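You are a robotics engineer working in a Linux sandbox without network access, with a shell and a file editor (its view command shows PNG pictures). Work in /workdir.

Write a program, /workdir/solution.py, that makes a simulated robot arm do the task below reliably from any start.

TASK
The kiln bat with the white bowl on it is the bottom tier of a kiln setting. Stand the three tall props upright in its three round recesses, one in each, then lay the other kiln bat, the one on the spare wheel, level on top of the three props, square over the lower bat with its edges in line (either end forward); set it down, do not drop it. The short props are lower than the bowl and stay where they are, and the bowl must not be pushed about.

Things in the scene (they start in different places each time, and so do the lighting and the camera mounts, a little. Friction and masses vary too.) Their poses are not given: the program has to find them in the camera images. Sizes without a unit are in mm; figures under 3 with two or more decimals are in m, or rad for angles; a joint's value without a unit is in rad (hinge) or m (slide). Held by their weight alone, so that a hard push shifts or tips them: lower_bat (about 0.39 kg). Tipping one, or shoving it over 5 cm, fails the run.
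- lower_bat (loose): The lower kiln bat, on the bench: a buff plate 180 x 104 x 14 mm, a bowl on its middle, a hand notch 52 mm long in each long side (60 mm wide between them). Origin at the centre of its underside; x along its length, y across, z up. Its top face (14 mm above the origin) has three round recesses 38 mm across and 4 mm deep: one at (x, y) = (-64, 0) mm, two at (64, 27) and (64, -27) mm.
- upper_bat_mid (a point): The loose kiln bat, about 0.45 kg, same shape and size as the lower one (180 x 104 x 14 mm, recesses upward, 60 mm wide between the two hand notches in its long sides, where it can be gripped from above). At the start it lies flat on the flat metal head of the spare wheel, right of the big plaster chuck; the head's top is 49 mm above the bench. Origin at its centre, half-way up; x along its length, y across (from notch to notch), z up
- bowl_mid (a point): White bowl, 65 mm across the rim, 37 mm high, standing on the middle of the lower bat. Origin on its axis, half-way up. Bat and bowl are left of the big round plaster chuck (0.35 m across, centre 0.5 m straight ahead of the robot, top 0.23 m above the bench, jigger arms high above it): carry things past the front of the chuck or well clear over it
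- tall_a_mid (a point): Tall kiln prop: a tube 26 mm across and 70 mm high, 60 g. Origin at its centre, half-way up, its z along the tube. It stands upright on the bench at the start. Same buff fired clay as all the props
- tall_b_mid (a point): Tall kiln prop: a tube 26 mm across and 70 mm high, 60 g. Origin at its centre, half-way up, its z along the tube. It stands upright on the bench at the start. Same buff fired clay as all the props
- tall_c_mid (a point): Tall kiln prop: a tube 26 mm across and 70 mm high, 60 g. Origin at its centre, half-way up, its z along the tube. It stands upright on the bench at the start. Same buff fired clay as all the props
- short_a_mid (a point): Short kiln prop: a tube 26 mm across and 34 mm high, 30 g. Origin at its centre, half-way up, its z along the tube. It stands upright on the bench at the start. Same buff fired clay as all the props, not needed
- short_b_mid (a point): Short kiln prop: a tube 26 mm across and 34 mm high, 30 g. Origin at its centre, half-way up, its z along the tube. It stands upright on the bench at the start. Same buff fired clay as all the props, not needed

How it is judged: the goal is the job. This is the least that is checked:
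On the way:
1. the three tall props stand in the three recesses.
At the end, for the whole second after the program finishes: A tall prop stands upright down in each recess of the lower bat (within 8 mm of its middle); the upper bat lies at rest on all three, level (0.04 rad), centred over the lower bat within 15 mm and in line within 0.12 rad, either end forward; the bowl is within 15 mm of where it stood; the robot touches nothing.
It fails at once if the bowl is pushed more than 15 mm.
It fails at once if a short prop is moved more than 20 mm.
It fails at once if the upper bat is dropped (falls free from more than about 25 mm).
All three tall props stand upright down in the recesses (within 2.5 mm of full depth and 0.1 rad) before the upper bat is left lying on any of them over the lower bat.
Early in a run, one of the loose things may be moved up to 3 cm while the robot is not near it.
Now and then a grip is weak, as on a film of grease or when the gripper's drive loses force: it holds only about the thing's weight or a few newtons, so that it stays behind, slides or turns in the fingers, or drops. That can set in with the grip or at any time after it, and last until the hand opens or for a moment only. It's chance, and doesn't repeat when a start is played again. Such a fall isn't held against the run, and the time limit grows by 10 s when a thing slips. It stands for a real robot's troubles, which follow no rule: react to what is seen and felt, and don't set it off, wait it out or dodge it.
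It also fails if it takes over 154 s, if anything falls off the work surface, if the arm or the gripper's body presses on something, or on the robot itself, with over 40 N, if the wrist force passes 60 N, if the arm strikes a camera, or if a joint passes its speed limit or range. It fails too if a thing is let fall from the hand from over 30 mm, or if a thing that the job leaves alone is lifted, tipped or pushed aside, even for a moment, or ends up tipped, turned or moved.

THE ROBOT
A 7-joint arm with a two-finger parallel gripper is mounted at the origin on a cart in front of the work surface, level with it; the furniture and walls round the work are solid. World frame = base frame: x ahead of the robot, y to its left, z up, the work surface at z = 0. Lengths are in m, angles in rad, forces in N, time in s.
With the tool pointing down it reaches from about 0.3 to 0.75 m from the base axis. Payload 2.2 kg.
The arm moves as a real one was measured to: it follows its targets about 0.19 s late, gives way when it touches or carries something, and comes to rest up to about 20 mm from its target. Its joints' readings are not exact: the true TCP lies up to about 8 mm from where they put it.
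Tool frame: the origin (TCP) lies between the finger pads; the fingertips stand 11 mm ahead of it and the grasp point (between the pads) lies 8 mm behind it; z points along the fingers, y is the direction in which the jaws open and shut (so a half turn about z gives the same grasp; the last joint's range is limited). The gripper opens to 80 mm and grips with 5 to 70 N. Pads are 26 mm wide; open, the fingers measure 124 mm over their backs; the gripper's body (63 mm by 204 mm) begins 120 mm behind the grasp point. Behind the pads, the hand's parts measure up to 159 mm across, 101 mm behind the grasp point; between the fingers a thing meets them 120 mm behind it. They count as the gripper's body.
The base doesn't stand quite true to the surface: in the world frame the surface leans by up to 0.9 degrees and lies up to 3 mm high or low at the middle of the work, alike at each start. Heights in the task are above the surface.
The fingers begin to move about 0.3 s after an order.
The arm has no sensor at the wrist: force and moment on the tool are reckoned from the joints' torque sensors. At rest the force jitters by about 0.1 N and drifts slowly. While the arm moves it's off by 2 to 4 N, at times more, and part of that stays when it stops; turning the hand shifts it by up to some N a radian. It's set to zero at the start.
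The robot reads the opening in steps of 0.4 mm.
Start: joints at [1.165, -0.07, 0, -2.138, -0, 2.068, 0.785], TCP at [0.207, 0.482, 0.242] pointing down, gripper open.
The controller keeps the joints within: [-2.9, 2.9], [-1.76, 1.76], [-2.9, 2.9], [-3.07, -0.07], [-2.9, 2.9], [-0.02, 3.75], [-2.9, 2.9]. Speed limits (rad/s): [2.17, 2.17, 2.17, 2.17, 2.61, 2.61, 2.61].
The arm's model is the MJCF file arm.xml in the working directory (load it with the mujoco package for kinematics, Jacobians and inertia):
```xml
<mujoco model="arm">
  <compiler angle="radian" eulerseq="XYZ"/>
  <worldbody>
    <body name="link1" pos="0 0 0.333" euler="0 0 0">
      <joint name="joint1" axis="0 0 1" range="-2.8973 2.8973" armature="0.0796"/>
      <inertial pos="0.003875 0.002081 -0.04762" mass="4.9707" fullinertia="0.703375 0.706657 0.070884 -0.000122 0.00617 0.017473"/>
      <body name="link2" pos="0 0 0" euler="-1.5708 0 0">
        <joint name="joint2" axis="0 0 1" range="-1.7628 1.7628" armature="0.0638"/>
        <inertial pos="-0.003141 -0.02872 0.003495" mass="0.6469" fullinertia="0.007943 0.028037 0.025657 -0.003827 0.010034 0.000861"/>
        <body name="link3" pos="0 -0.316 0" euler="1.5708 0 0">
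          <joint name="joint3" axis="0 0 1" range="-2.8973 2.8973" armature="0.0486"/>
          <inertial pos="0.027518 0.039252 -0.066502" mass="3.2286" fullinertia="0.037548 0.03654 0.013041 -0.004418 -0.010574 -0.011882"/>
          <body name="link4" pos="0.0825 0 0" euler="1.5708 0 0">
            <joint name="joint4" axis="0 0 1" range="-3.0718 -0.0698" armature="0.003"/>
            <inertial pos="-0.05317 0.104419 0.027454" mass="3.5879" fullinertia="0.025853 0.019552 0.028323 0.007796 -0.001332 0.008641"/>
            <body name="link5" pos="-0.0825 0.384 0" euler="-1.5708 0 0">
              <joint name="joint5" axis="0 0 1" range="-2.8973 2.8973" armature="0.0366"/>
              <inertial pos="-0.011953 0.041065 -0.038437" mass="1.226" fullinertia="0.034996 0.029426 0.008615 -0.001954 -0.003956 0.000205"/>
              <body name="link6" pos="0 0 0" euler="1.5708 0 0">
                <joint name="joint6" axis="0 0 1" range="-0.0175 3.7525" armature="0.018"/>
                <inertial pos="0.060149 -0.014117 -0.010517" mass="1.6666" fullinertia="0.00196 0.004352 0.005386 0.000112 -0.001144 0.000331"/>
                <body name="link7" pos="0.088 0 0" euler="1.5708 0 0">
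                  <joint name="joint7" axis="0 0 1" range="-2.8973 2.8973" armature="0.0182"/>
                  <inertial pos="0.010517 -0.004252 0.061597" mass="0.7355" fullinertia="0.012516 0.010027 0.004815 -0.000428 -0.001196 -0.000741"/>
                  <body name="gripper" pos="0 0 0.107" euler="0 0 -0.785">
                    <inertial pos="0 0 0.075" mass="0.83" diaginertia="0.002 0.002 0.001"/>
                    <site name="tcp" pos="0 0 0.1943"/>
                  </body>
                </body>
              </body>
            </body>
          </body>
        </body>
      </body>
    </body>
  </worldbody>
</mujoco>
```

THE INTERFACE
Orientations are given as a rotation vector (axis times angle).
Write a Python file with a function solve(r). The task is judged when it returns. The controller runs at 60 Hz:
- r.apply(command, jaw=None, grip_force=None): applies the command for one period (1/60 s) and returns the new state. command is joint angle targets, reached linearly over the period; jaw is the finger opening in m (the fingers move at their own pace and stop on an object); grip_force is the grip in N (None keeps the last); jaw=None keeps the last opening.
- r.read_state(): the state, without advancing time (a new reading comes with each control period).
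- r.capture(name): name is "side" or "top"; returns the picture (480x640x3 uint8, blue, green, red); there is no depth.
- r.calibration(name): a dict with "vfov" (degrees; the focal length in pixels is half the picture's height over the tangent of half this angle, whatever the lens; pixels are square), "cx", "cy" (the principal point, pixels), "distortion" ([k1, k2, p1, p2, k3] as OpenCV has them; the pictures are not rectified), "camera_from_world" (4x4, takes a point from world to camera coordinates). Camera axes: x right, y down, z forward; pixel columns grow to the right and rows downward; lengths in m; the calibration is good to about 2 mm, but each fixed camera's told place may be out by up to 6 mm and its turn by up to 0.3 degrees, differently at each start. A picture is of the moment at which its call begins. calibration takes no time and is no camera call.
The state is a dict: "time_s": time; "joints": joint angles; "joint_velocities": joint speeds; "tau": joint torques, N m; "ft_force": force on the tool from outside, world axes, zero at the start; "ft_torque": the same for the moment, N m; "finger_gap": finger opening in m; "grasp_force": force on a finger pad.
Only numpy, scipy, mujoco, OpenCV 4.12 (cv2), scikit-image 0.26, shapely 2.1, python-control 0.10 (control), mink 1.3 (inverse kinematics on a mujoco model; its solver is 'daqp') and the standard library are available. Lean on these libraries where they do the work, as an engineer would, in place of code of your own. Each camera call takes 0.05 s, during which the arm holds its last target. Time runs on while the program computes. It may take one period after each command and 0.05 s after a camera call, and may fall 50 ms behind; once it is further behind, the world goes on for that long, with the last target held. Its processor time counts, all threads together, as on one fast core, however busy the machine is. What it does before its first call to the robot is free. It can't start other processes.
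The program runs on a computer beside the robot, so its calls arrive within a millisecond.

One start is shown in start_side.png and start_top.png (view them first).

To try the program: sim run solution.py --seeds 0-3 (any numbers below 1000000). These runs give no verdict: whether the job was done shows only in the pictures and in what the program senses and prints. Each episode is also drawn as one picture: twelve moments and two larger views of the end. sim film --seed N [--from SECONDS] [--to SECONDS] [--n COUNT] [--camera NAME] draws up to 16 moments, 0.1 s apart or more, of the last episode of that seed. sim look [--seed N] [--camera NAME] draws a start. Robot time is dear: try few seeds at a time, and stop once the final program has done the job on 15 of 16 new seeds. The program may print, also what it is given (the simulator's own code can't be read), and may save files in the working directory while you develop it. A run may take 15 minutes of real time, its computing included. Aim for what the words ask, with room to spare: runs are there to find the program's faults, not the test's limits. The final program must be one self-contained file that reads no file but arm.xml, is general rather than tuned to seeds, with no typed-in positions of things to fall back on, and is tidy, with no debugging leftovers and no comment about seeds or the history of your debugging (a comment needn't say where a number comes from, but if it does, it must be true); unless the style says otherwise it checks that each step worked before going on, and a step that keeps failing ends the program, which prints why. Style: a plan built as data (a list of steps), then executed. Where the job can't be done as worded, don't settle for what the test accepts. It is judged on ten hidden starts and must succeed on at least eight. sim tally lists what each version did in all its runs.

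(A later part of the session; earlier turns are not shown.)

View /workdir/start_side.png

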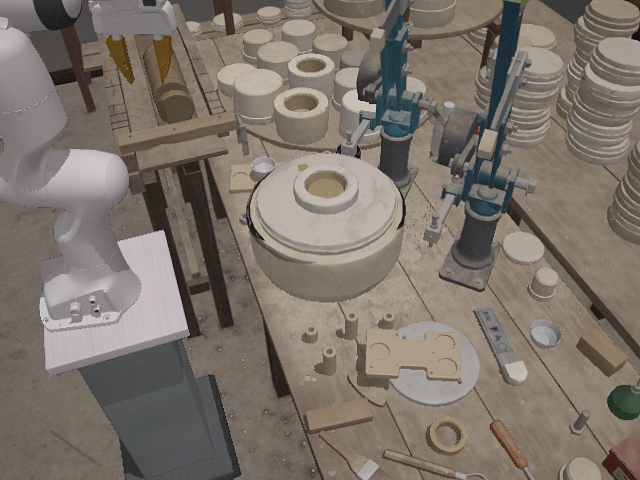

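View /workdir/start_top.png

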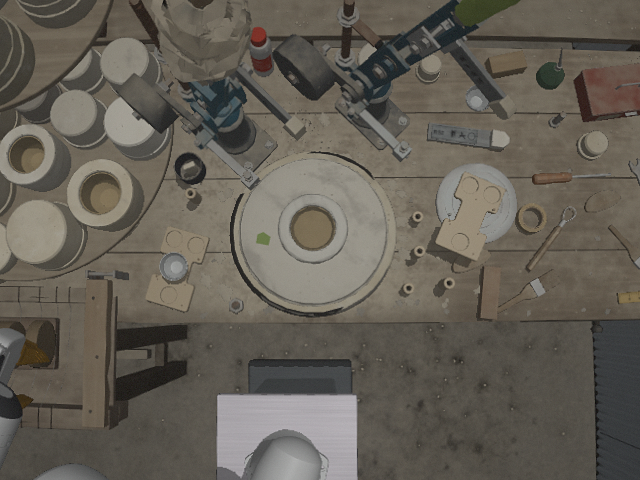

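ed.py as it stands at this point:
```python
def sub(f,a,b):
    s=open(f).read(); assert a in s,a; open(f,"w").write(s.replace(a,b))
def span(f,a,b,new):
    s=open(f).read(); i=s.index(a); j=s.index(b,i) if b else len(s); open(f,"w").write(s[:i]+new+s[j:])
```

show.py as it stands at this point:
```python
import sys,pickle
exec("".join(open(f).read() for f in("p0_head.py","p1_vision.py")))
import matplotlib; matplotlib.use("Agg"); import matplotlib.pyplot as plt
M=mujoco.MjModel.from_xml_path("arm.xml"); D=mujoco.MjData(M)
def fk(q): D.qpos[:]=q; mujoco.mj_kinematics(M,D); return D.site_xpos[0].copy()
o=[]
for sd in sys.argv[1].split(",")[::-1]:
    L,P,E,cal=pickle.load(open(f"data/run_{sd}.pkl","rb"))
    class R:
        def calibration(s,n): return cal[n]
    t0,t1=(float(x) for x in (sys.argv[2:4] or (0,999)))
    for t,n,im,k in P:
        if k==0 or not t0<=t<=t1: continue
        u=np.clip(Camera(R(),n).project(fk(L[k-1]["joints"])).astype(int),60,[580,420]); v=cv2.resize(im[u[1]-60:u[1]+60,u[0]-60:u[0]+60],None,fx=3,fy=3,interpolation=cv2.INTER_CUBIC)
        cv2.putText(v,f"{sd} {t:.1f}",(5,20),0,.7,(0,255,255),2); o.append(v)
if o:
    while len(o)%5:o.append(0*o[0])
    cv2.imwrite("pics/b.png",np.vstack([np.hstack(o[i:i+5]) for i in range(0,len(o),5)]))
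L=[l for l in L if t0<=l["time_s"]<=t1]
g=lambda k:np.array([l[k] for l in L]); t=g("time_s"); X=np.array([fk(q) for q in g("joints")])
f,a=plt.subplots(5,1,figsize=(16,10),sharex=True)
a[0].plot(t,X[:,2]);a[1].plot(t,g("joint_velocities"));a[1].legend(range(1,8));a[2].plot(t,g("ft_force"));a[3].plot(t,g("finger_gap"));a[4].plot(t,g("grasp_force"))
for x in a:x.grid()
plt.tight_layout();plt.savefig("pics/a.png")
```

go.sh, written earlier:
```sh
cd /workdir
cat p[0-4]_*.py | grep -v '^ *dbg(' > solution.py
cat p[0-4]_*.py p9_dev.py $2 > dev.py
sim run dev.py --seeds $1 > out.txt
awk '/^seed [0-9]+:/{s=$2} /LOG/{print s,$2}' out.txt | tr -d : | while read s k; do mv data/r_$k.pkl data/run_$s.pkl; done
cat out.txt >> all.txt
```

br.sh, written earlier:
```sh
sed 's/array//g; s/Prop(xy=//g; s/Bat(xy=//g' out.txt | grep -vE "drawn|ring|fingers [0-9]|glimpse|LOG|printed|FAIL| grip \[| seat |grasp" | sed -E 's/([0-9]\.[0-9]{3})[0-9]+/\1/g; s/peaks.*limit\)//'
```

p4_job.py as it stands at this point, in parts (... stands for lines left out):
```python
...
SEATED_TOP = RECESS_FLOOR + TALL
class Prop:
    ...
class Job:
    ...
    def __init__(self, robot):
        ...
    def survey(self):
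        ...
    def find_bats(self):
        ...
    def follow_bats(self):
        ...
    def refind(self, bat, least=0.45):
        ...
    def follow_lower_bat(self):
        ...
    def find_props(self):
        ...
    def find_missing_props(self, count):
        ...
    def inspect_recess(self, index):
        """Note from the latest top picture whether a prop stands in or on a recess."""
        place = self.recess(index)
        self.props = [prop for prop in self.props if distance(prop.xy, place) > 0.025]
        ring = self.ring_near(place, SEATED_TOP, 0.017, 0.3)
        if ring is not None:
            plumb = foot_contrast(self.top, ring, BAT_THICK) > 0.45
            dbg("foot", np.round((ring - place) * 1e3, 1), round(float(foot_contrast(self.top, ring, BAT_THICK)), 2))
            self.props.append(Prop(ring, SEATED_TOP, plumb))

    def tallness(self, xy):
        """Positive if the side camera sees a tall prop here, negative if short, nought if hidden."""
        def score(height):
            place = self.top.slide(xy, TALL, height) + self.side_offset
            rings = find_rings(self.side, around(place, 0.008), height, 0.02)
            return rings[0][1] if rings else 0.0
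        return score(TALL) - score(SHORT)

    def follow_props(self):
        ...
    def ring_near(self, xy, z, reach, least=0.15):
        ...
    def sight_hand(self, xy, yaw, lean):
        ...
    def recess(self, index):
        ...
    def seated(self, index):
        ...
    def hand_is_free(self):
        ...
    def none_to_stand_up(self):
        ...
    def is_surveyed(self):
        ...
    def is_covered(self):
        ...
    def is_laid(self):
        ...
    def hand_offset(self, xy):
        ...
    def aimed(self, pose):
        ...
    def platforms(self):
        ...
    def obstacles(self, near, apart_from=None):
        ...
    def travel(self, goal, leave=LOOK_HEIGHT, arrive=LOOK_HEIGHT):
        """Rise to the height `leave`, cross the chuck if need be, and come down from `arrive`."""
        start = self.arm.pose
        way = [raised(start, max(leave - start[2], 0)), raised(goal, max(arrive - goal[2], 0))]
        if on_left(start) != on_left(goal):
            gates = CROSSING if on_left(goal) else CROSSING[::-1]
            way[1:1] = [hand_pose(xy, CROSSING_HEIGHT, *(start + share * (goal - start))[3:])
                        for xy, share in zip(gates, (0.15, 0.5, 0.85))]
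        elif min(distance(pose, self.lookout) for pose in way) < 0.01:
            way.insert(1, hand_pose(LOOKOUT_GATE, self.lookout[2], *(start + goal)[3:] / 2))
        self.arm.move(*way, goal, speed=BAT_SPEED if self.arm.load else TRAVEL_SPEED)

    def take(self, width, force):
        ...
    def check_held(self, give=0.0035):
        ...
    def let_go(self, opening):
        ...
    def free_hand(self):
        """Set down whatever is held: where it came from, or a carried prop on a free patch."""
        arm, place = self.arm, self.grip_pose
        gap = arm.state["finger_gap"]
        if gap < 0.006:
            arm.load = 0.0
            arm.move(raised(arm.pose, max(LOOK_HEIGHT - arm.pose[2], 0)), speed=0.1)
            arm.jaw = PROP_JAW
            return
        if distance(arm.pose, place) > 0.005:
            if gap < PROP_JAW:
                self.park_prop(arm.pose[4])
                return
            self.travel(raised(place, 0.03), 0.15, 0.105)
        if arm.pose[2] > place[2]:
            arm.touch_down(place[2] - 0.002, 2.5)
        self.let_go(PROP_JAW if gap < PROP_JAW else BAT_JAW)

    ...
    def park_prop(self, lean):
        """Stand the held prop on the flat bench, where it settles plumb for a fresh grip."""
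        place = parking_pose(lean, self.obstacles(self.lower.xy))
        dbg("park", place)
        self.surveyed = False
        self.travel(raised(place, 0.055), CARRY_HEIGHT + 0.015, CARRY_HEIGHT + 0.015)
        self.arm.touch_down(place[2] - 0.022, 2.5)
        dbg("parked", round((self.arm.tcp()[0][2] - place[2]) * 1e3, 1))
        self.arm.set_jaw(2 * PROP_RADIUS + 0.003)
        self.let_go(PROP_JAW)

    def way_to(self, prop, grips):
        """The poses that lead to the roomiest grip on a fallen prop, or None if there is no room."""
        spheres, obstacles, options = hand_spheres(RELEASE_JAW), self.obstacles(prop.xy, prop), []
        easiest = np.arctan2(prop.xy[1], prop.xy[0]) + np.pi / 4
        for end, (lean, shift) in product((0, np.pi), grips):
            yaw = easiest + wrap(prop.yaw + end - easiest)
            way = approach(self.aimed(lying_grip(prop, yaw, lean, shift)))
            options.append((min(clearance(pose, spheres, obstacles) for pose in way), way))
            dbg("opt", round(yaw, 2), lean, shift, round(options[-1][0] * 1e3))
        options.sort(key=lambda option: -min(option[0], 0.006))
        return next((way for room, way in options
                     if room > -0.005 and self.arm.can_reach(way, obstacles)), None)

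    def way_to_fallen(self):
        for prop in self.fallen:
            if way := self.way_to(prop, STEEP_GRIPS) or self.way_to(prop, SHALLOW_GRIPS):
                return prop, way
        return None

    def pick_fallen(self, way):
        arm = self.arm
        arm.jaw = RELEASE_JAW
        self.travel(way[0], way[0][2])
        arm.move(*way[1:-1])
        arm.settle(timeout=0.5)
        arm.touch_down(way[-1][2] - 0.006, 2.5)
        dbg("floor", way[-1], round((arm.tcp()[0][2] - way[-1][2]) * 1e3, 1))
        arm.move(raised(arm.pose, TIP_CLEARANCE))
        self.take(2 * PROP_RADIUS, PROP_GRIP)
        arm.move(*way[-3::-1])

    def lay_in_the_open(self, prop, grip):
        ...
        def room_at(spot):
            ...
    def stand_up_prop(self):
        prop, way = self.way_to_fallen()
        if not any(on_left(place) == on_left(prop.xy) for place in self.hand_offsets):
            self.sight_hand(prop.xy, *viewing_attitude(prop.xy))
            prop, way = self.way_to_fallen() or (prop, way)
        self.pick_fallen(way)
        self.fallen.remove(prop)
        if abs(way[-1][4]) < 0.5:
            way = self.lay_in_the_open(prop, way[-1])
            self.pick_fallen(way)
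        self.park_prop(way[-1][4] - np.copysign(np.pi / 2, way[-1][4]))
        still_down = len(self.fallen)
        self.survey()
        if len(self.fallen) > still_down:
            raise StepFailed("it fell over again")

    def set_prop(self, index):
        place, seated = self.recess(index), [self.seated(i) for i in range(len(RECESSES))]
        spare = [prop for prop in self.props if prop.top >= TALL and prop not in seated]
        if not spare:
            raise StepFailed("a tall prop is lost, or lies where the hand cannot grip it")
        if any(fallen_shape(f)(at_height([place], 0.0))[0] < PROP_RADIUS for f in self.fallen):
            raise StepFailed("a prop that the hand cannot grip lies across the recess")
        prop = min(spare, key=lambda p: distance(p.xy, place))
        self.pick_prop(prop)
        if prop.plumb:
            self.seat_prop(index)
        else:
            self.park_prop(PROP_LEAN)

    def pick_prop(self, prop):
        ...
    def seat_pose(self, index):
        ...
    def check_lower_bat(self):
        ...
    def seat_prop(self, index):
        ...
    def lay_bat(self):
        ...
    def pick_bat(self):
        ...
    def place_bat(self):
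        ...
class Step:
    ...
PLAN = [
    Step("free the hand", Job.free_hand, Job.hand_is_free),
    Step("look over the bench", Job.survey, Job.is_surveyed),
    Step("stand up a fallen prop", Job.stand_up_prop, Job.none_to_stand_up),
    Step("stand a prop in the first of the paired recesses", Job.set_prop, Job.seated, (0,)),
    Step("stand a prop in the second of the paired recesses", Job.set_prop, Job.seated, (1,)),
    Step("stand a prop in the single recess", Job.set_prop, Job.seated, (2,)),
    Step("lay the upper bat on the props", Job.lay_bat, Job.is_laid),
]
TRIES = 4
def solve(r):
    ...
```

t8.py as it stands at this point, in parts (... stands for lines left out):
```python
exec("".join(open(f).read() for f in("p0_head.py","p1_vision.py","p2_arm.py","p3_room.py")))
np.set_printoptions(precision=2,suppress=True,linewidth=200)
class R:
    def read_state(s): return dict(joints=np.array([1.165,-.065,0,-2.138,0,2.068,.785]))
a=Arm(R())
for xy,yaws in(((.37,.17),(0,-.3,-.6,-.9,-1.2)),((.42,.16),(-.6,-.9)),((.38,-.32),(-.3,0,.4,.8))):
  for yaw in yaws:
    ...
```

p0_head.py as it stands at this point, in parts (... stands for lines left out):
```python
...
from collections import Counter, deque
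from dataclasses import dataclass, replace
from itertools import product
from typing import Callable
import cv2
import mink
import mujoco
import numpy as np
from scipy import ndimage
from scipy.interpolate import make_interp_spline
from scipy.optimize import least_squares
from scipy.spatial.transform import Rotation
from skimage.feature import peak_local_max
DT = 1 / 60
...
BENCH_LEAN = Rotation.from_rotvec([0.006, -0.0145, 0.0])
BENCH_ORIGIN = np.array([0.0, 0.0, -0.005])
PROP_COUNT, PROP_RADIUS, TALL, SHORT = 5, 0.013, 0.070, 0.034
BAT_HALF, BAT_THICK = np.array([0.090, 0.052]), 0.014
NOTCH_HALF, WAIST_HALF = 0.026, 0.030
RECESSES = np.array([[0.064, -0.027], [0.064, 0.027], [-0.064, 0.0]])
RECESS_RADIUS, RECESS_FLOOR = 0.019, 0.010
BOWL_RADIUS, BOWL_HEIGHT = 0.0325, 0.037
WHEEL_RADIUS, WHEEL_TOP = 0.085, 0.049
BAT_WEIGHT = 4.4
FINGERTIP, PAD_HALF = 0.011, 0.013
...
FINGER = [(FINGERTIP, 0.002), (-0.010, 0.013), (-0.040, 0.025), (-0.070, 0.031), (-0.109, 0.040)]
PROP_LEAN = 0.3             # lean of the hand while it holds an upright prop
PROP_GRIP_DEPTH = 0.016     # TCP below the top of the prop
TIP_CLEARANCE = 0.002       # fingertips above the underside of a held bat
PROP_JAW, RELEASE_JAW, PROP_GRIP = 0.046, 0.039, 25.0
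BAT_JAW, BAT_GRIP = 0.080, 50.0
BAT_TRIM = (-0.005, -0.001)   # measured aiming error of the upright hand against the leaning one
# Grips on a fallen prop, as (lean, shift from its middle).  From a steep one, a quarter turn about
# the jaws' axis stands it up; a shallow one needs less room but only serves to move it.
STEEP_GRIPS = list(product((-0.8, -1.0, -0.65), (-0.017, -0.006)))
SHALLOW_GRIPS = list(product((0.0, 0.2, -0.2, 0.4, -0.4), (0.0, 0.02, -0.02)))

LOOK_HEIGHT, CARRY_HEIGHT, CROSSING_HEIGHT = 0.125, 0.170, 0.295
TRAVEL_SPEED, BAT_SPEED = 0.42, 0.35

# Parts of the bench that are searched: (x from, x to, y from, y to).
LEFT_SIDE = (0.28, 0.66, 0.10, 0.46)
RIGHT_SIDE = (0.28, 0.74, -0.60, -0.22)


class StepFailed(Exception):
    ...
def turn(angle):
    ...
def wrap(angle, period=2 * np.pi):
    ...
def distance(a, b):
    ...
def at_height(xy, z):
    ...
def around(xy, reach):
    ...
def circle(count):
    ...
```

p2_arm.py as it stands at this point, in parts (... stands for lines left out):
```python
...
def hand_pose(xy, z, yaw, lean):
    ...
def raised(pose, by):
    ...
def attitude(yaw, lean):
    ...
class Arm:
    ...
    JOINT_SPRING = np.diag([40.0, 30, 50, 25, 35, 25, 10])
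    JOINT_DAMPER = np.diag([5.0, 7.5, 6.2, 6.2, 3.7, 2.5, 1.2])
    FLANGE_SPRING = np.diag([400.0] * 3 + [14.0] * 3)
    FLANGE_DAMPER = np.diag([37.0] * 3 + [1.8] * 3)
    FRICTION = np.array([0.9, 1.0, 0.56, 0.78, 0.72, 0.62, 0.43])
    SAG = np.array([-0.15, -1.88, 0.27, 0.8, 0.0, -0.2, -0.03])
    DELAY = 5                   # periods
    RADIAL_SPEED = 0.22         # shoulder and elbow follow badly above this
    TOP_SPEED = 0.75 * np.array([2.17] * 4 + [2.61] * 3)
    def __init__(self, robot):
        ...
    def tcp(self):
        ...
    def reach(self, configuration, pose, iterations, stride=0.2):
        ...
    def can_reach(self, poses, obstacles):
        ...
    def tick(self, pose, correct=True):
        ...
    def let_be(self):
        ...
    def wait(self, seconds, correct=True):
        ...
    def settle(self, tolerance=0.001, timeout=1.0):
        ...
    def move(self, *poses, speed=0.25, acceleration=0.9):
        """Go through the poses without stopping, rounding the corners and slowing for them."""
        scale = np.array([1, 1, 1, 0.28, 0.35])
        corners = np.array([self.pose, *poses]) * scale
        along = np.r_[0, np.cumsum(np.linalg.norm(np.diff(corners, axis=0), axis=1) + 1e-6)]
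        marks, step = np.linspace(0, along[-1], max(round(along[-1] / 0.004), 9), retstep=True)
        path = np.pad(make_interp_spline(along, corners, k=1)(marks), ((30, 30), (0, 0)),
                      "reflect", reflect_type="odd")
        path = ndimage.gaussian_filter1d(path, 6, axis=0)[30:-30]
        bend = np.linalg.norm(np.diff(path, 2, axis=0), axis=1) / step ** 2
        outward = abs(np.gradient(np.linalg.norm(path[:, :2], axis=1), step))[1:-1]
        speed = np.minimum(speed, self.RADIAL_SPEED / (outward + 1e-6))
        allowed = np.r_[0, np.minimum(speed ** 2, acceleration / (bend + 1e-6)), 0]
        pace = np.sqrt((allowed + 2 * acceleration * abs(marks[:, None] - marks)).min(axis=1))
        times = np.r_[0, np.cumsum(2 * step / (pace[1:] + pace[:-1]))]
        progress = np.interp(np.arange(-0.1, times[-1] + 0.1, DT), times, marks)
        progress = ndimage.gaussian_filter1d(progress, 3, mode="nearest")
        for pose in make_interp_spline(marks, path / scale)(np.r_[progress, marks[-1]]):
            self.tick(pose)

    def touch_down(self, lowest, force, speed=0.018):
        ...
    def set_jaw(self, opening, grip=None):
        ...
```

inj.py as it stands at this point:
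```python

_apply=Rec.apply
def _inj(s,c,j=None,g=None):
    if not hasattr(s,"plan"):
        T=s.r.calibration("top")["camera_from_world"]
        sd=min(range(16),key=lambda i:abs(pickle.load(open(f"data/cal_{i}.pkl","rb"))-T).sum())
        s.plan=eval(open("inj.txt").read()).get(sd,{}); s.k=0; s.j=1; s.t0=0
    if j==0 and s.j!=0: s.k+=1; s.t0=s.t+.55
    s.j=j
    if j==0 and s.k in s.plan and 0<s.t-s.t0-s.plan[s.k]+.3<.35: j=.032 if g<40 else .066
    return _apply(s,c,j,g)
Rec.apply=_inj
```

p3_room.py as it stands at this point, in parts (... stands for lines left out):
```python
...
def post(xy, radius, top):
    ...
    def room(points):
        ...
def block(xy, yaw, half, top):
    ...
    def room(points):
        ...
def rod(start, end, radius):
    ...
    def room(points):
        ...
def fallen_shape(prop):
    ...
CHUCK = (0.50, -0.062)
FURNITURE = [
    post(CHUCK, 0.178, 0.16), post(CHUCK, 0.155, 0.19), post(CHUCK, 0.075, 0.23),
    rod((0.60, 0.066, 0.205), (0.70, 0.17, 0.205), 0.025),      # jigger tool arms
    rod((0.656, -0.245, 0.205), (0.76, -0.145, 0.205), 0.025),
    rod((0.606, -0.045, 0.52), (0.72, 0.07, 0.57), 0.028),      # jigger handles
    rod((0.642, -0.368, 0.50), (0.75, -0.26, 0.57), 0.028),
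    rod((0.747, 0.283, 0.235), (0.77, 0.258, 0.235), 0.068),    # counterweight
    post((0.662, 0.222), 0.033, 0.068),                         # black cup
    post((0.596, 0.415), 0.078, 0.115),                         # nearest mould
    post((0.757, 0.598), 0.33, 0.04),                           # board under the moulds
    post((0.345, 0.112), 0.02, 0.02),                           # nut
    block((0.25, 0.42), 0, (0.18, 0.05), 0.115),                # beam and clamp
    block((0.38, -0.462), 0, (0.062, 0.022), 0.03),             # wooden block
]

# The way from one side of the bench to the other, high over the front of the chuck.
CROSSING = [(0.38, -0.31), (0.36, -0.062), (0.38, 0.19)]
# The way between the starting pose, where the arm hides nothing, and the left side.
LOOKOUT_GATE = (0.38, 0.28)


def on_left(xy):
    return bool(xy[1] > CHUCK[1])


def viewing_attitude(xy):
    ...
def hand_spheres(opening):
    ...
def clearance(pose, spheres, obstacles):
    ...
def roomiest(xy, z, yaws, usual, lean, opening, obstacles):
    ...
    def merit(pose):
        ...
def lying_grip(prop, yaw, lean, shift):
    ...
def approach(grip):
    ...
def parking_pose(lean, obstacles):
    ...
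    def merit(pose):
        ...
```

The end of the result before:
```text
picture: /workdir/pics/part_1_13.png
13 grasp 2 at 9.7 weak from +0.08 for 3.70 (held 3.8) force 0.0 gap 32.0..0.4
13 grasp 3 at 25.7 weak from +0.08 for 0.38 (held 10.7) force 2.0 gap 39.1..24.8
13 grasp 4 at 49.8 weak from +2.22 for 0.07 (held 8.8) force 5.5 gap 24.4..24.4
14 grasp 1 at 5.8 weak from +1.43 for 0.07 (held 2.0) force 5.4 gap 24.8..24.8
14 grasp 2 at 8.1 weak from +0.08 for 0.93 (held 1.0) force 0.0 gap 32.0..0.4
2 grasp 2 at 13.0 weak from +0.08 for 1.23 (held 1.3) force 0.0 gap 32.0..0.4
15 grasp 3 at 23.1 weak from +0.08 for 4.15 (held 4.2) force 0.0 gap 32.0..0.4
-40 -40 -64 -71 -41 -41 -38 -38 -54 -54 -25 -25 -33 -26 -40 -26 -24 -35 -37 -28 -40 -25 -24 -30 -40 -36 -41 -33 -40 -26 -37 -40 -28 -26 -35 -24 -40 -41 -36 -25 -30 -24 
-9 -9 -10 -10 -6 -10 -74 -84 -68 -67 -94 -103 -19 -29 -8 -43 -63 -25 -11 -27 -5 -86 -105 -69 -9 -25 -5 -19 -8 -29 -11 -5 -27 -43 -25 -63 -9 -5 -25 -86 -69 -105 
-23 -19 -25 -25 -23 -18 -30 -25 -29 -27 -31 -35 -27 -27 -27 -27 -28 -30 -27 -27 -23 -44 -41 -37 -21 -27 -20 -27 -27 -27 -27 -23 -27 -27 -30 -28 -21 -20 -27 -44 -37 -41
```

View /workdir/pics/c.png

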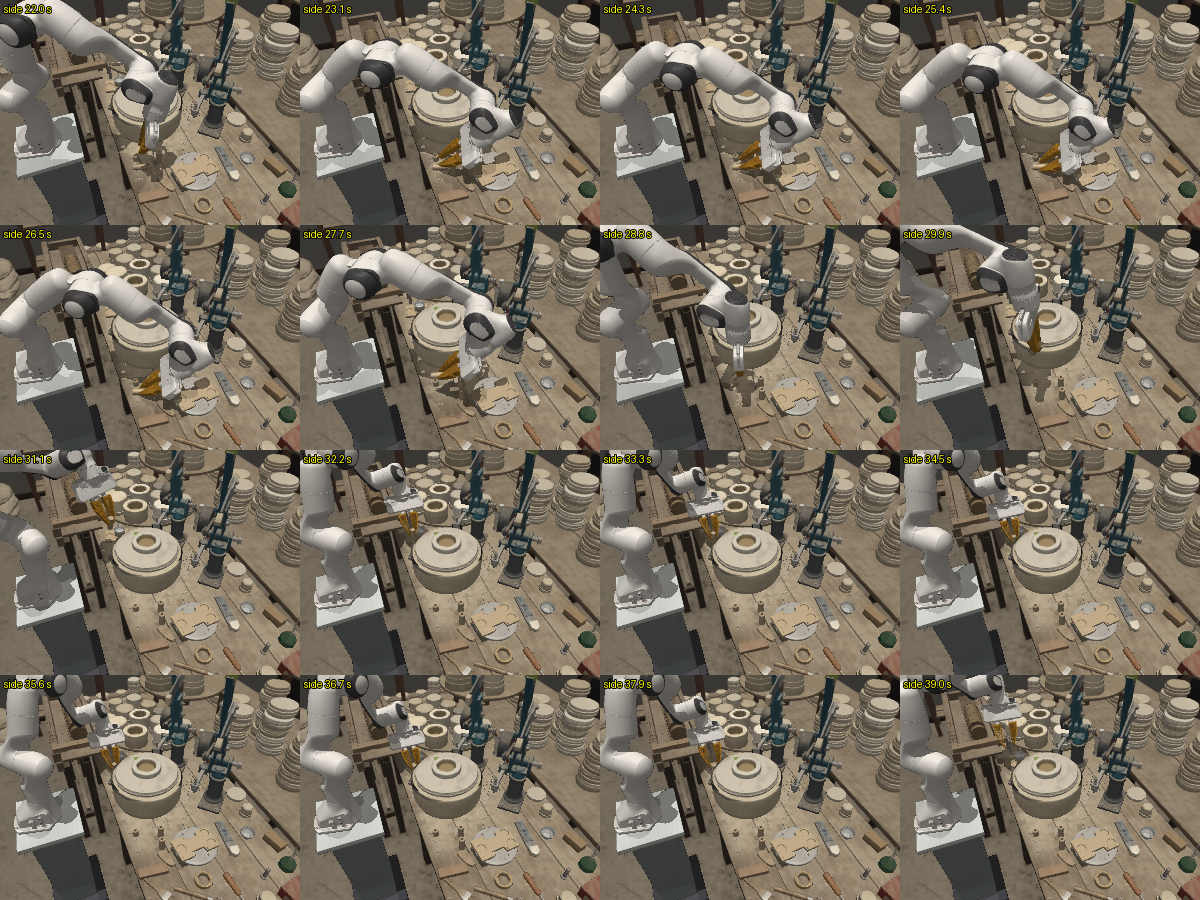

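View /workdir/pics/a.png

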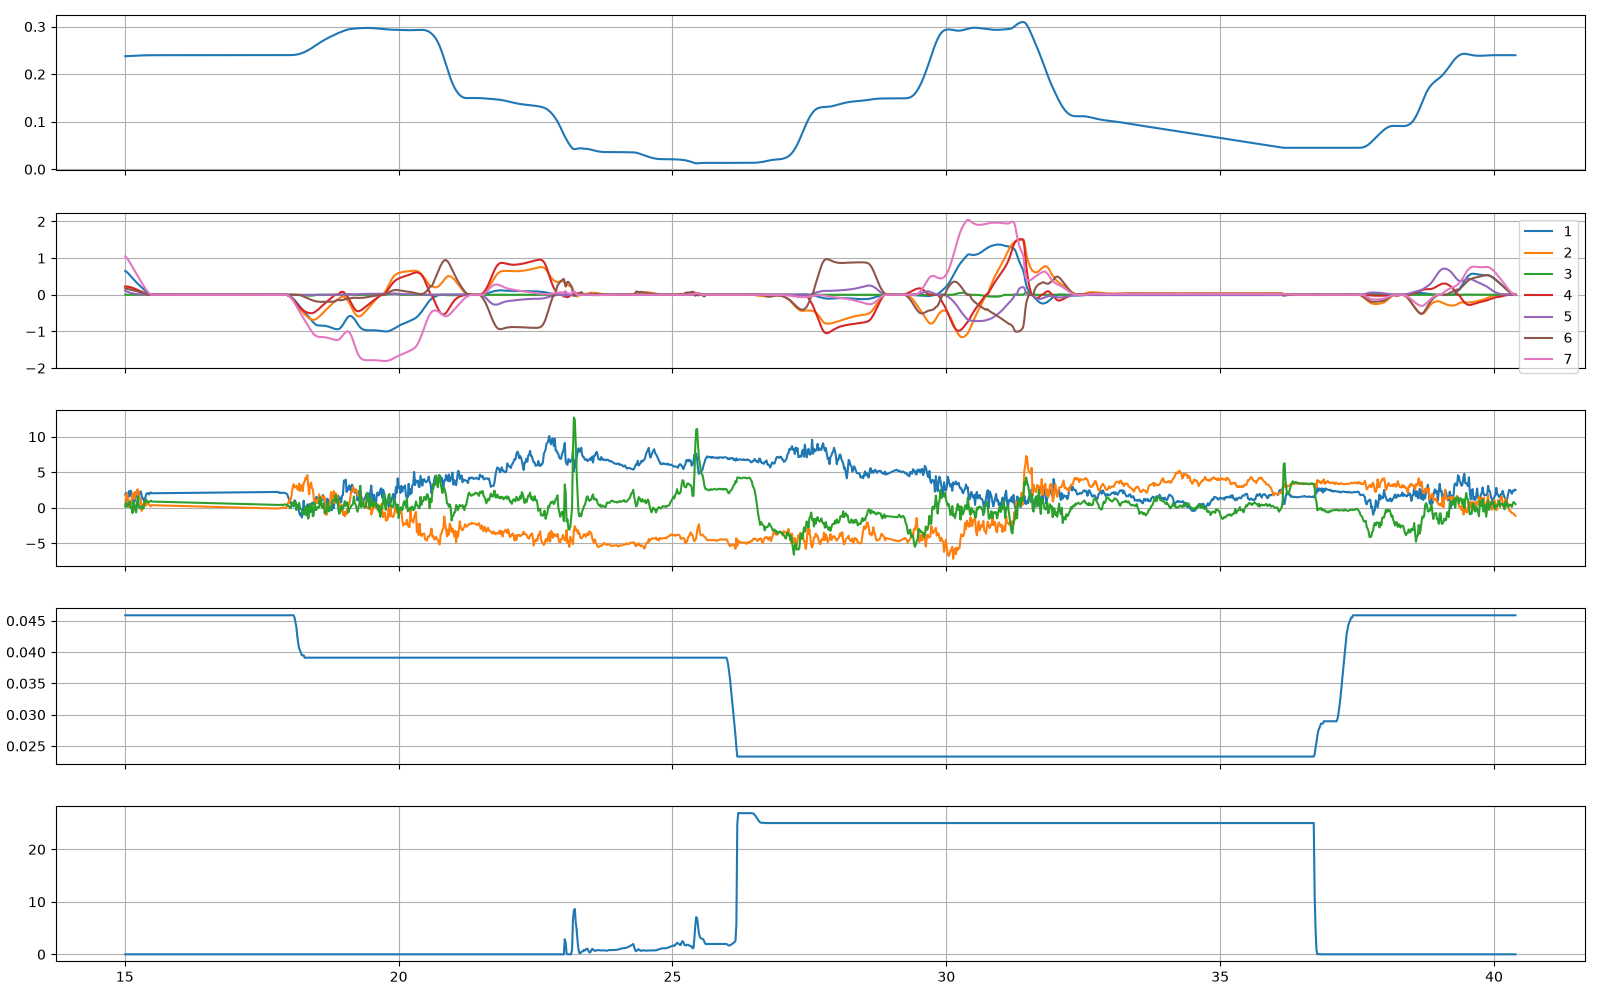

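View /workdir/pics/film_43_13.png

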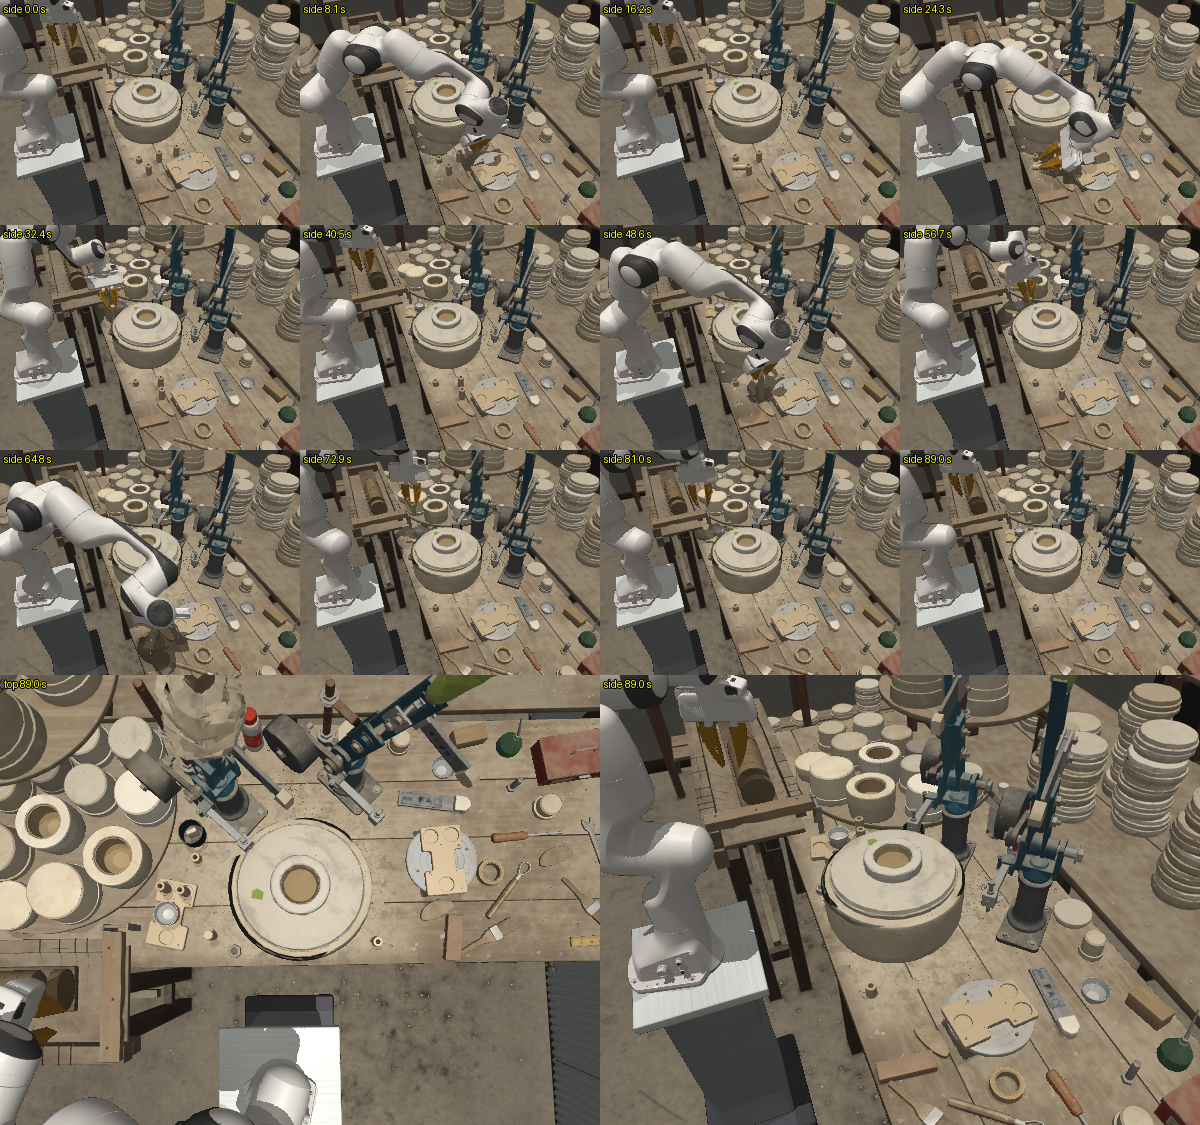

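```bash
cd /workdir; python - <<'E'
from ed import *
J="p4_job.py"
sub(J,"def way_to(self, prop, grips):","def way_to(self, prop, grips, ends=BOTH_ENDS):")
sub(J,"product((0, np.pi), grips)","product(ends, grips)")
sub(J,"room > -0.005","room > 0")
sub("p0_head.py","SHALLOW_GRIPS = list(product((0.0, 0.2, -0.2, 0.4, -0.4), (0.0, 0.02, -0.02)))\n","SHALLOW_GRIPS = list(product((0.0, 0.2, -0.2, 0.4, -0.4), (0.0, 0.02, -0.02)))\nBOTH_ENDS, OTHER_END = (0.0, np.pi), (np.pi,)\n")
span(J,"    def pick_fallen","    def set_prop",'''    def go_down(self, way):
        self.travel(way[0], way[0][2])
        self.arm.move(*way[1:-2])
        self.arm.move(way[-2], speed=0.06)
        self.arm.touch_down(way[-1][2] - 0.006, 2.5)
        dbg("floor", way[-1], round((self.arm.tcp()[0][2] - way[-1][2]) * 1e3, 1))

    def lay_in_the_open(self, prop, grip, ends):
        """Lay the held prop on the right with room for a steep grip; returns it and the way there."""
        shift = (grip[:2] + self.hand_offset(prop.xy) - prop.xy) @ turn(grip[3])[:, 0]
        spheres, obstacles = hand_spheres(RELEASE_JAW), self.obstacles(self.wheel)

        def hand_room(spot, end, lean, along):
            pose = self.aimed(lying_grip(spot, spot.yaw + end, lean, along))
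            return clearance(pose, spheres, obstacles)

        def room_at(spot):
            axis = at_height(spot.xy + np.outer([-0.03, 0, 0.03], turn(spot.yaw)[:, 0]), 0.01)
            return min(min(room(axis).min() for room in obstacles) - PROP_RADIUS,
                       hand_room(spot, 0, grip[4], shift), hand_room(spot, ends[0], *STEEP_GRIPS[0]))
        spots = [Fallen(np.array([x, y]), yaw) for x, y, yaw in product(
            np.arange(0.36, 0.45, 0.02), np.arange(-0.40, -0.26, 0.015), np.arange(-0.6, 1.0, 0.3))]
        for spot in sorted(spots, key=room_at, reverse=True)[:8]:
            way = self.way_to(spot, STEEP_GRIPS, ends)
            down = approach(self.aimed(lying_grip(spot, spot.yaw, grip[4], shift)))
            dbg("spot", spot, round(room_at(spot) * 1e3), bool(way))
            if room_at(spot) > 0 and way and self.arm.can_reach(down, obstacles):
                self.go_down(down)
                self.arm.set_jaw(RELEASE_JAW)
                self.arm.move(*down[-3::-1])
                return spot, way
        raise StepFailed("there is no open place to turn it in")

    def shows_bore(self, lean):
        """Turn the held prop upright and see whether its open end is the upper one."""
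        arm = self.arm
        arm.move(hand_pose(arm.pose, CARRY_HEIGHT, viewing_attitude(arm.pose)[0], 0),
                 hand_pose(arm.pose, CARRY_HEIGHT, viewing_attitude(arm.pose)[0], lean), speed=0.4)
        arm.wait(0.2)
        self.check_held()
        self.top.look()
        return self.ring_near(arm.pose[:2] + self.hand_offset(arm.pose), CARRY_HEIGHT + 0.022,
                              0.016, 0.2) is not None

    def stand_up_prop(self):
        arm = self.arm
        prop, way = self.way_to_fallen()
        self.fallen.remove(prop)
        arm.jaw = RELEASE_JAW
        for _ in range(3):
            self.go_down(way)
            arm.move(raised(arm.pose, TIP_CLEARANCE))
            self.take(2 * PROP_RADIUS, PROP_GRIP)
            arm.move(*way[-3::-1])
            upright = way[-1][4] + np.pi / 2
            steep = upright < 1.0
            if steep and self.shows_bore(upright):
                break
            prop, way = self.lay_in_the_open(prop, way[-1], OTHER_END if steep else BOTH_ENDS)
        else:
            raise StepFailed("its open end is not to be found")
        self.park_prop(upright)
        still_down = len(self.fallen)
        self.survey()
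        if len(self.fallen) > still_down:
            raise StepFailed("it fell over again")

''')
sub(J,'''        prop, way = self.way_to_fallen()
        self.fallen.remove''','''        prop, way = self.way_to_fallen()
        if not any(on_left(place) == on_left(prop.xy) for place in self.hand_offsets):
            self.sight_hand(prop.xy, *viewing_attitude(prop.xy))
            prop, way = self.way_to_fallen() or (prop, way)
        self.fallen.remove''')
span(J,"        if distance(arm.pose, place) > 0.005:","        if arm.pose[2] > place[2]:",'''        if distance(arm.pose, place) > 0.005 or arm.pose[2] > place[2] + 0.03:
            if gap > PROP_JAW:
                self.travel(raised(place, 0.03), 0.15, 0.105)
            elif place[4] == PROP_LEAN:
                self.park_prop(PROP_LEAN)
                return
            else:
                self.go_down(approach(place))
''')
sub(J,"place[4] == PROP_LEAN","np.isclose(place[4], PROP_LEAN)")
sub(J,"or a carried prop on a free patch","or an upright prop on a free patch")
sub(J,"raised(place, 0.055), CARRY","raised(place, 0.045), CARRY")
sub("p2_arm.py","[1, 1, 1, 0.28, 0.35]","[1, 1, 1, 0.28, 0.42]")
sub(J,"speed=BAT_SPEED if self.arm.load else TRAVEL_SPEED)","speed=GENTLE_SPEED if gentle else TRAVEL_SPEED)")
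sub(J,"        self.arm.move(*way, goal,","        turns_against_base = (goal[3] - start[3]) * np.sign(goal[1] - start[1]) < -0.5\n        gentle = self.arm.load or turns_against_base\n        self.arm.move(*way, goal,")
sub("p0_head.py","BAT_SPEED = 0.42, 0.35","GENTLE_SPEED = 0.42, 0.33")
E
cat > scen.py <<'E'

_init=Job.__init__
def _setup(j,r):
    global PROP_LEAN,BAT_TRIM
    _init(j,r); T=r.r.calibration("top")["camera_from_world"]
    sd=min(range(16),key=lambda i:abs(pickle.load(open(f"data/cal_{i}.pkl","rb"))-T).sum())
    j.survey()
    if sd in(0,2):
        j.set_prop(0); j.set_prop(1)
        PROP_LEAN=.77; j.pick_prop([p for p in j.props if p.top==TALL][0]); PROP_LEAN=.3
        a=j.arm; a.move(raised(a.pose,.08)); a.move(hand_pose(a.pose,.15,a.pose[3],0))
        f=Fallen(np.array([.4,-.3]),0); j.lay_in_the_open(f,j.aimed(lying_grip(f,0,-.8,-.019)),BOTH_ENDS); j.surveyed=False; dbg("LAID DOWN")
        w=Job.way_to
        def first():
            for p in j.fallen:
                e=(0.,) if np.cos(p.yaw)<0 else (np.pi,)
                way=w(j,p,STEEP_GRIPS,e) if sd==0 else w(j,p,SHALLOW_GRIPS)
                return way and (p,way)
        j.way_to_fallen=first
    else:
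        rc=j.recess; j.recess=lambda i:rc(i)+np.array([0,-.010])*(i==0)*(j.arm.jaw==0)
        try: j.set_prop(0)
        except StepFailed as e: print(e)
        j.recess=rc; j.surveyed=False
        pb=j.place_bat; n=[0]
        def place():
            global BAT_TRIM,SEATED_TOP
            BAT_TRIM=(.002,.007) if n[0]==0 else (-.005,-.001); n[0]+=1
            SEATED_TOP-=.007*(n[0]==2); pb(); SEATED_TOP=.08
        j.place_bat=place
Job.__init__=_setup
E
bash go.sh 0,2,4 scen.py; bash br.sh | cut -c1-200; grep drawn out.txt
```

```text
seed 0: ran (70.51 s, 8.59 s of it while the program computed)
  : {'wrist_N': 3.83, 'joint_speed': 0.59}
    16.8 touch 2.3
    18.9 foot [-0.8  0.3] 0.75
    35.2 touch 2.5
    37.2 foot [-0.4  0.7] 0.73
    47.4 spot Fallen(xy=([ 0.36, -0.31]), yaw=0.0, score=0.0, floor=0.0) 80 True
    54.7 floor [ 0.338 -0.314  0.019  0.    -0.8  ] -4.9
    57.6 LAID DOWN
    61.1 foot [0.6 2.4] 0.89
    61.1 foot [1.1 1.5] 0.82
    61.1 fallen []
    61.1 fallen [(([ 0.36 , -0.314]), 0.85)]
    Could not stand a prop in the single recess: a tall prop is lost, or lies where the hand cannot grip it.
    61.1 foot [0.7 2.3] 0.88
    61.1 foot [1.1 1.5] 0.86
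    61.1 fallen []
    61.1 fallen [(([ 0.36 , -0.314]), 0.85)]
    Could not stand a prop in the single recess: a tall prop is lost, or lies where the hand cannot grip it.
    61.1 foot [0.6 2.3] 0.88
    61.1 foot [1.1 1.5] 0.8
    61.1 fallen []
    61.1 fallen [(([ 0.36 , -0.314]), 0.85)]
    Could not stand a prop in the single recess: a tall prop is lost, or lies where the hand cannot grip it.
    61.1 foot [0.6 2.4] 0.89
    61.1 foot [1.1 1.5] 0.81
    61.1 fallen []
    61.1 fallen [(([ 0.36 , -0.314]), 0.85)]
    Could not stand a prop in the single recess: a tall prop is lost, or lies where the hand cannot grip it.
    Giving up after 4 tries.
seed 2: stopped at 93.49 s: the arm or the gripper's body pressed on something with over 40 N (arm wrist2 on jigger_a_c32) (93.49 s, 4.16 s of it while the program computed)
  : {'wrist_N': 16.77, 'joint_speed': 0.64}
    16.9 touch 2.3
    18.9 foot [-0.4 -0.1] 1.0
    34.9 touch 2.8
    37.0 foot [-0.1  0.1] 0.99
    47.1 spot Fallen(xy=([ 0.36, -0.31]), yaw=0.0, score=0.0, floor=0.0) 80 True
    54.3 floor [ 0.337 -0.314  0.019  0.    -0.8  ] -5.1
    57.2 LAID DOWN
    60.7 foot [0.  0.1] 0.99
    60.7 foot [-0.2  0.3] 0.99
    60.7 fallen []
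    60.7 fallen [(([ 0.364, -0.311]), 0.88)]
    69.8 floor [ 0.34  -0.315  0.013 -0.     0.   ] -3.7
    72.3 spot Fallen(xy=([ 0.36 , -0.295]), yaw=0.6, score=0.0, floor=0.0) 49 True
    77.3 floor [ 0.339 -0.31   0.013  0.6    0.   ] -2.1
    83.8 floor [ 0.342 -0.309  0.019  0.6   -0.8  ] -5.2
    91.2 park [0.4   0.16  0.054 2.3   0.771]
seed 4: ran (52.45 s, 1.3 s of it while the program computed)
  : {'wrist_N': 3.59, 'joint_speed': 0.73}
    12.6 touch 4.0
    the prop did not stay in the recess
    16.9 foot [-1.7 -0.8] 0.04
    Could not stand a prop in the first of the paired recesses: the fingers closed to 1 mm on a thing 26 mm wide.
    26.4 foot [-1.5 -0.8] 0.05
    Could not stand a prop in the first of the paired recesses: the fingers closed to 1 mm on a thing 26 mm wide.
    35.8 foot [-2.1 -0.7] 0.08
    Could not stand a prop in the first of the paired recesses: the fingers closed to 1 mm on a thing 26 mm wide.
    45.2 foot [-1.5 -0.7] 0.06
    Could not stand a prop in the first of the paired recesses: the fingers closed to 1 mm on a thing 26 mm wide.
    Giving up after 4 tries.
3 run
seed 0 drawn, picture: /workdir/pics/film_46_0.png
seed 2 drawn, picture: /workdir/pics/film_46_2.png
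seed 4 drawn, picture: /workdir/pics/film_46_4.png
```

```bash
cd /workdir; awk '/^seed 4:/,0' out.txt | head -32 | cut -c1-420; grep " 61.1 opt" out.txt | head -6;  awk '/^seed 2:/,/^seed 4/' out.txt | tail -6; python show.py 4 8 28
```

View /workdir/pics/b.png

```text
seed 4: ran (52.45 s, 1.3 s of it while the program computed)
  peaks (forces smoothed over 0.04 s; joint_speed as a share of its limit): {'wrist_N': 3.59, 'joint_speed': 0.73}
  printed:
    0.0 ring []
    0.0 ring []
    0.0 ring []
    0.0 survey Bat(xy=array([0.453, 0.27 ]), yaw=-0.419149912534926, top=0.014, score=0.7453719973564148) Bat(xy=array([ 0.554, -0.419]), yaw=-0.16975073204778698, top=0.063, score=0.8685174584388733) [Prop(xy=array([ 0.466, -0.293]), top=0.034, plumb=True), Prop(xy=array([ 0.39 , -0.358]), top=0.034, plumb=True), Prop(xy=array([0.605, 0.218]), top=0.07, plumb=True), Prop(xy=array([ 0.536, -0.303]), top=0.07, plumb=T
    3.2 fingers 0.05590715978899573 [-7. -4.]
    3.2 ring [(array([0.001, 0.004]), 1.27)]
    3.2 grip [0.612 0.222 0.054 3.1   0.3  ]
    6.3 grasp 0.0233 25
    9.2 glimpse (array([ 0.394, -0.367]), 0.002, 0.48)
    9.2 seat [0.508 0.213 0.064 1.7   0.3  ]
    10.0 ring [(array([-1.224,  0.185]), 0.92)]
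    12.6 touch 4.0
    12.6 ring [(array([0.794, 0.574]), 0.92)]
    14.7 fingers 0.03766624928696966 [-8. -3.]
    14.7 ring []
    the prop did not stay in the recess
    16.9 ring [(array([-1.705, -0.759]), 0.32)]
    16.9 foot [-1.7 -0.8] 0.04
    16.9 ring []
    16.9 ring []
    16.9 survey Bat(xy=array([0.453, 0.27 ]), yaw=-0.419149912534926, top=0.014, score=0.7453719973564148) Bat(xy=array([ 0.554, -0.419]), yaw=-0.1697890305156816, top=0.063, score=0.8688973188400269) [Prop(xy=array([ 0.466, -0.293]), top=0.034, plumb=True), Prop(xy=array([ 0.39 , -0.358]), top=0.034, plumb=True), Prop(xy=array([ 0.536, -0.303]), top=0.07, plumb=True), Prop(xy=array([ 0.38, -0.27]), top=0.07, plumb=T
    19.9 fingers 0.036911024805587556 [-7. -3.]
    19.9 ring [(array([-0.392, -0.014]), 0.34)]
    19.9 grip [0.506 0.221 0.064 2.5   0.3  ]
    22.9 grasp 0.0008 0
    22.9 FAIL
    Could not stand a prop in the first of the paired recesses: the fingers closed to 1 mm on a thing 26 mm wide.
    26.4 ring [(array([-1.542, -0.761]), 0.31)]
    26.4 foot [-1.5 -0.8] 0.05
    61.1 opt 3.14 -0.8 -0.017 -32
    61.1 opt 3.14 -0.8 -0.006 -32
    61.1 opt 3.14 -1.0 -0.017 -32
    61.1 opt 3.14 -1.0 -0.006 -32
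    61.1 opt 3.14 -0.65 -0.017 -32
    61.1 opt 3.14 -0.65 -0.006 -32
    83.8 floor [ 0.342 -0.309  0.019  0.6   -0.8  ] -5.2
    84.7 grasp 0.0226 25
    91.2 ring [(array([1.241, 2.244]), 1.37)]
    91.2 park [0.4   0.16  0.054 2.3   0.771]
    LOG 1799217789377760717
seed 4: ran (52.45 s, 1.3 s of it while the program computed)
```

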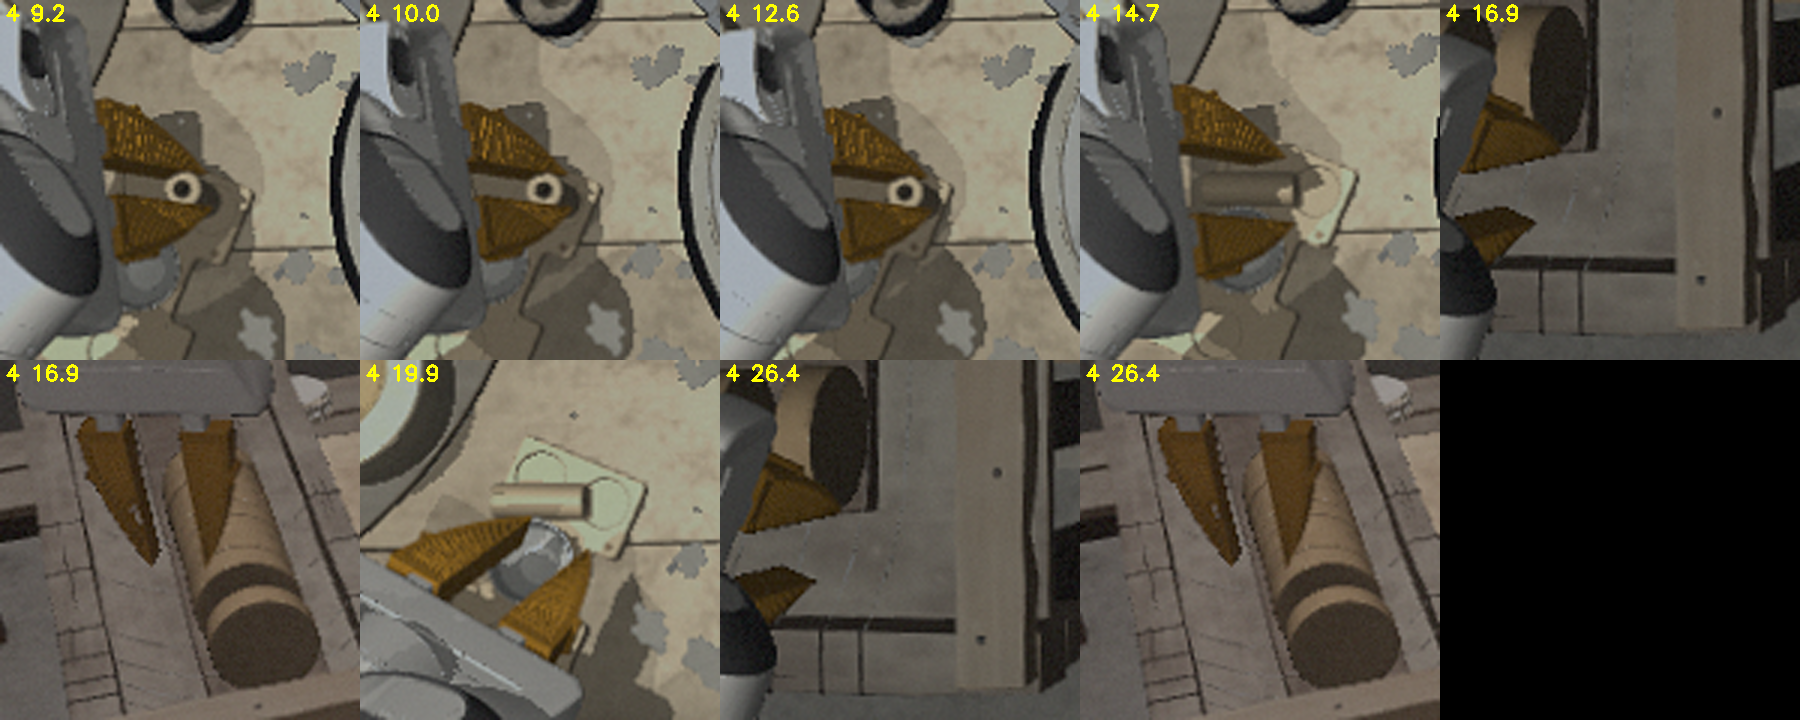

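```bash
cd /workdir; python - <<'E'
from ed import *
J="p4_job.py"
span(J,"        ring = self.ring_near(place, SEATED_TOP, 0.017, 0.3)","    def tallness",'''        for xy, score in find_rings(self.top, around(place, 0.017), SEATED_TOP, 0.2, shaded=True)[:1]:
            has_foot = foot_contrast(self.top, xy, BAT_THICK) > 0.45
            dbg("foot", np.round((xy - place) * 1e3, 1), round(score, 2), round(float(foot_contrast(self.top, xy, BAT_THICK)), 2))
            if has_foot or score > 0.48:
                # A shadow can hide the foot, but a prop leaning on the rim is also off centre.
                self.props.append(Prop(xy, SEATED_TOP, has_foot or distance(xy, place) < 0.003))

''')
span(J,"            way[1:1] = [hand_pose","        elif min(distance",'''            turns = (start[3:] + share * (goal - start)[3:] for share in (0.15, 0.5, 0.85))
            way[1:1] = [hand_pose(xy, CROSSING_HEIGHT, yaw, min(lean, CROSSING_LEAN))
                        for xy, (yaw, lean) in zip(gates, turns)]
''')
sub("p3_room.py","(0.38, 0.19)]\n","(0.38, 0.19)]\nCROSSING_LEAN = 0.35        # more would swing the wrist towards the jigger handles\n")
s=open("scen.py").read(); i=s.index("        rc=j.recess"); k=s.index("        pb=j.place_bat")
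open("scen.py","w").write(s[:i]+'''        cl=j.check_lower_bat; m=[0]
        def once():
            m[0]+=1
            if m[0]==2: raise StepFailed("pretend slip")
            cl()
        j.check_lower_bat=once
'''+s[k:])
E
bash go.sh 2,4 scen.py; bash br.sh | cut -c1-200; grep drawn out.txt
```

```text
seed 2: ran (138.38 s, 4.85 s of it while the program computed)
  : {'wrist_N': 7.26, 'joint_speed': 0.59}
    16.7 touch 4.2
    18.9 foot [0.6 0.1] 0.73 0.99
    35.3 touch 0.6
    37.3 foot [-0.3  0.3] 0.69 0.99
    47.6 spot Fallen(xy=([ 0.36, -0.31]), yaw=0.0, score=0.0, floor=0.0) 80 True
    54.8 floor [ 0.337 -0.314  0.019  0.    -0.8  ] -5.1
    57.7 LAID DOWN
    61.2 foot [0.6 0.3] 1.56 0.99
    61.2 foot [-0.5  0.7] 1.45 0.99
    61.2 fallen []
    61.2 fallen [(([ 0.361, -0.311]), 0.87)]
    70.4 floor [ 0.337 -0.315  0.013  0.     0.   ] -3.7
    72.9 spot Fallen(xy=([ 0.36 , -0.295]), yaw=0.6, score=0.0, floor=0.0) 49 True
    78.0 floor [ 0.339 -0.31   0.013  0.6    0.   ] -2.1
    84.5 floor [ 0.342 -0.309  0.019  0.6   -0.8  ] -5.2
    91.9 park [0.4   0.16  0.054 2.3   0.771]
    100.0 parked -0.3
    104.5 foot [0.7 0.3] 1.54 0.99
    104.5 foot [-0.4  0.7] 1.47 0.99
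    116.9 touch 0.9
    119.0 foot [ 0.4 -0.8] 0.74 1.0
    122.9 foot [0.7 0.2] 1.51 0.99
    122.9 foot [-0.4  0.7] 1.47 0.99
    122.9 foot [-0.1 -0.6] 1.65 1.0
    125.1 wheel -0.9
    132.9 touch 0.1
    136.6 FINAL [ 0.503 -1.18 ] -0.000 0.938
    The setting is built.
seed 4: ran (101.62 s, 1.44 s of it while the program computed)
  : {'wrist_N': 7.93, 'joint_speed': 0.7}
    12.9 touch 0.2
    15.0 foot [-0.1 -0.7] 1.23 1.0
    Could not stand a prop in the second of the paired recesses: pretend slip.
    27.5 park [0.42  0.16  0.054 1.6   0.3  ]
    32.2 parked 1.7
    36.0 foot [-0.1 -0.8] 1.26 1.0
    48.2 touch 1.1
    50.3 foot [-0.2 -0.5] 1.24 1.0
    66.5 touch 2.6
    68.5 foot [-0.7  0.6] 0.98 1.0
    72.4 foot [-0.1 -0.8] 1.26 1.0
    72.4 foot [-0.2 -0.5] 1.24 1.0
    72.4 foot [-0.6  0.3] 1.25 1.0
    74.6 wheel -0.5
    82.2 touch 0.5
    85.9 FINAL [6.452 6.629] -0.010 0.797
    Could not lay the upper bat on the props: the upper bat does not lie square over the lower one.
    85.9 FINAL [6.427 6.67 ] -0.010 0.797
    95.2 touch 6.5
    96.2 touch 6.4
    99.9 FINAL [-4.9    0.276] 0.002 0.790
    The setting is built.
2 run
seed 2 drawn, picture: /workdir/pics/film_48_2.png
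seed 4 drawn, picture: /workdir/pics/film_48_4.png
```

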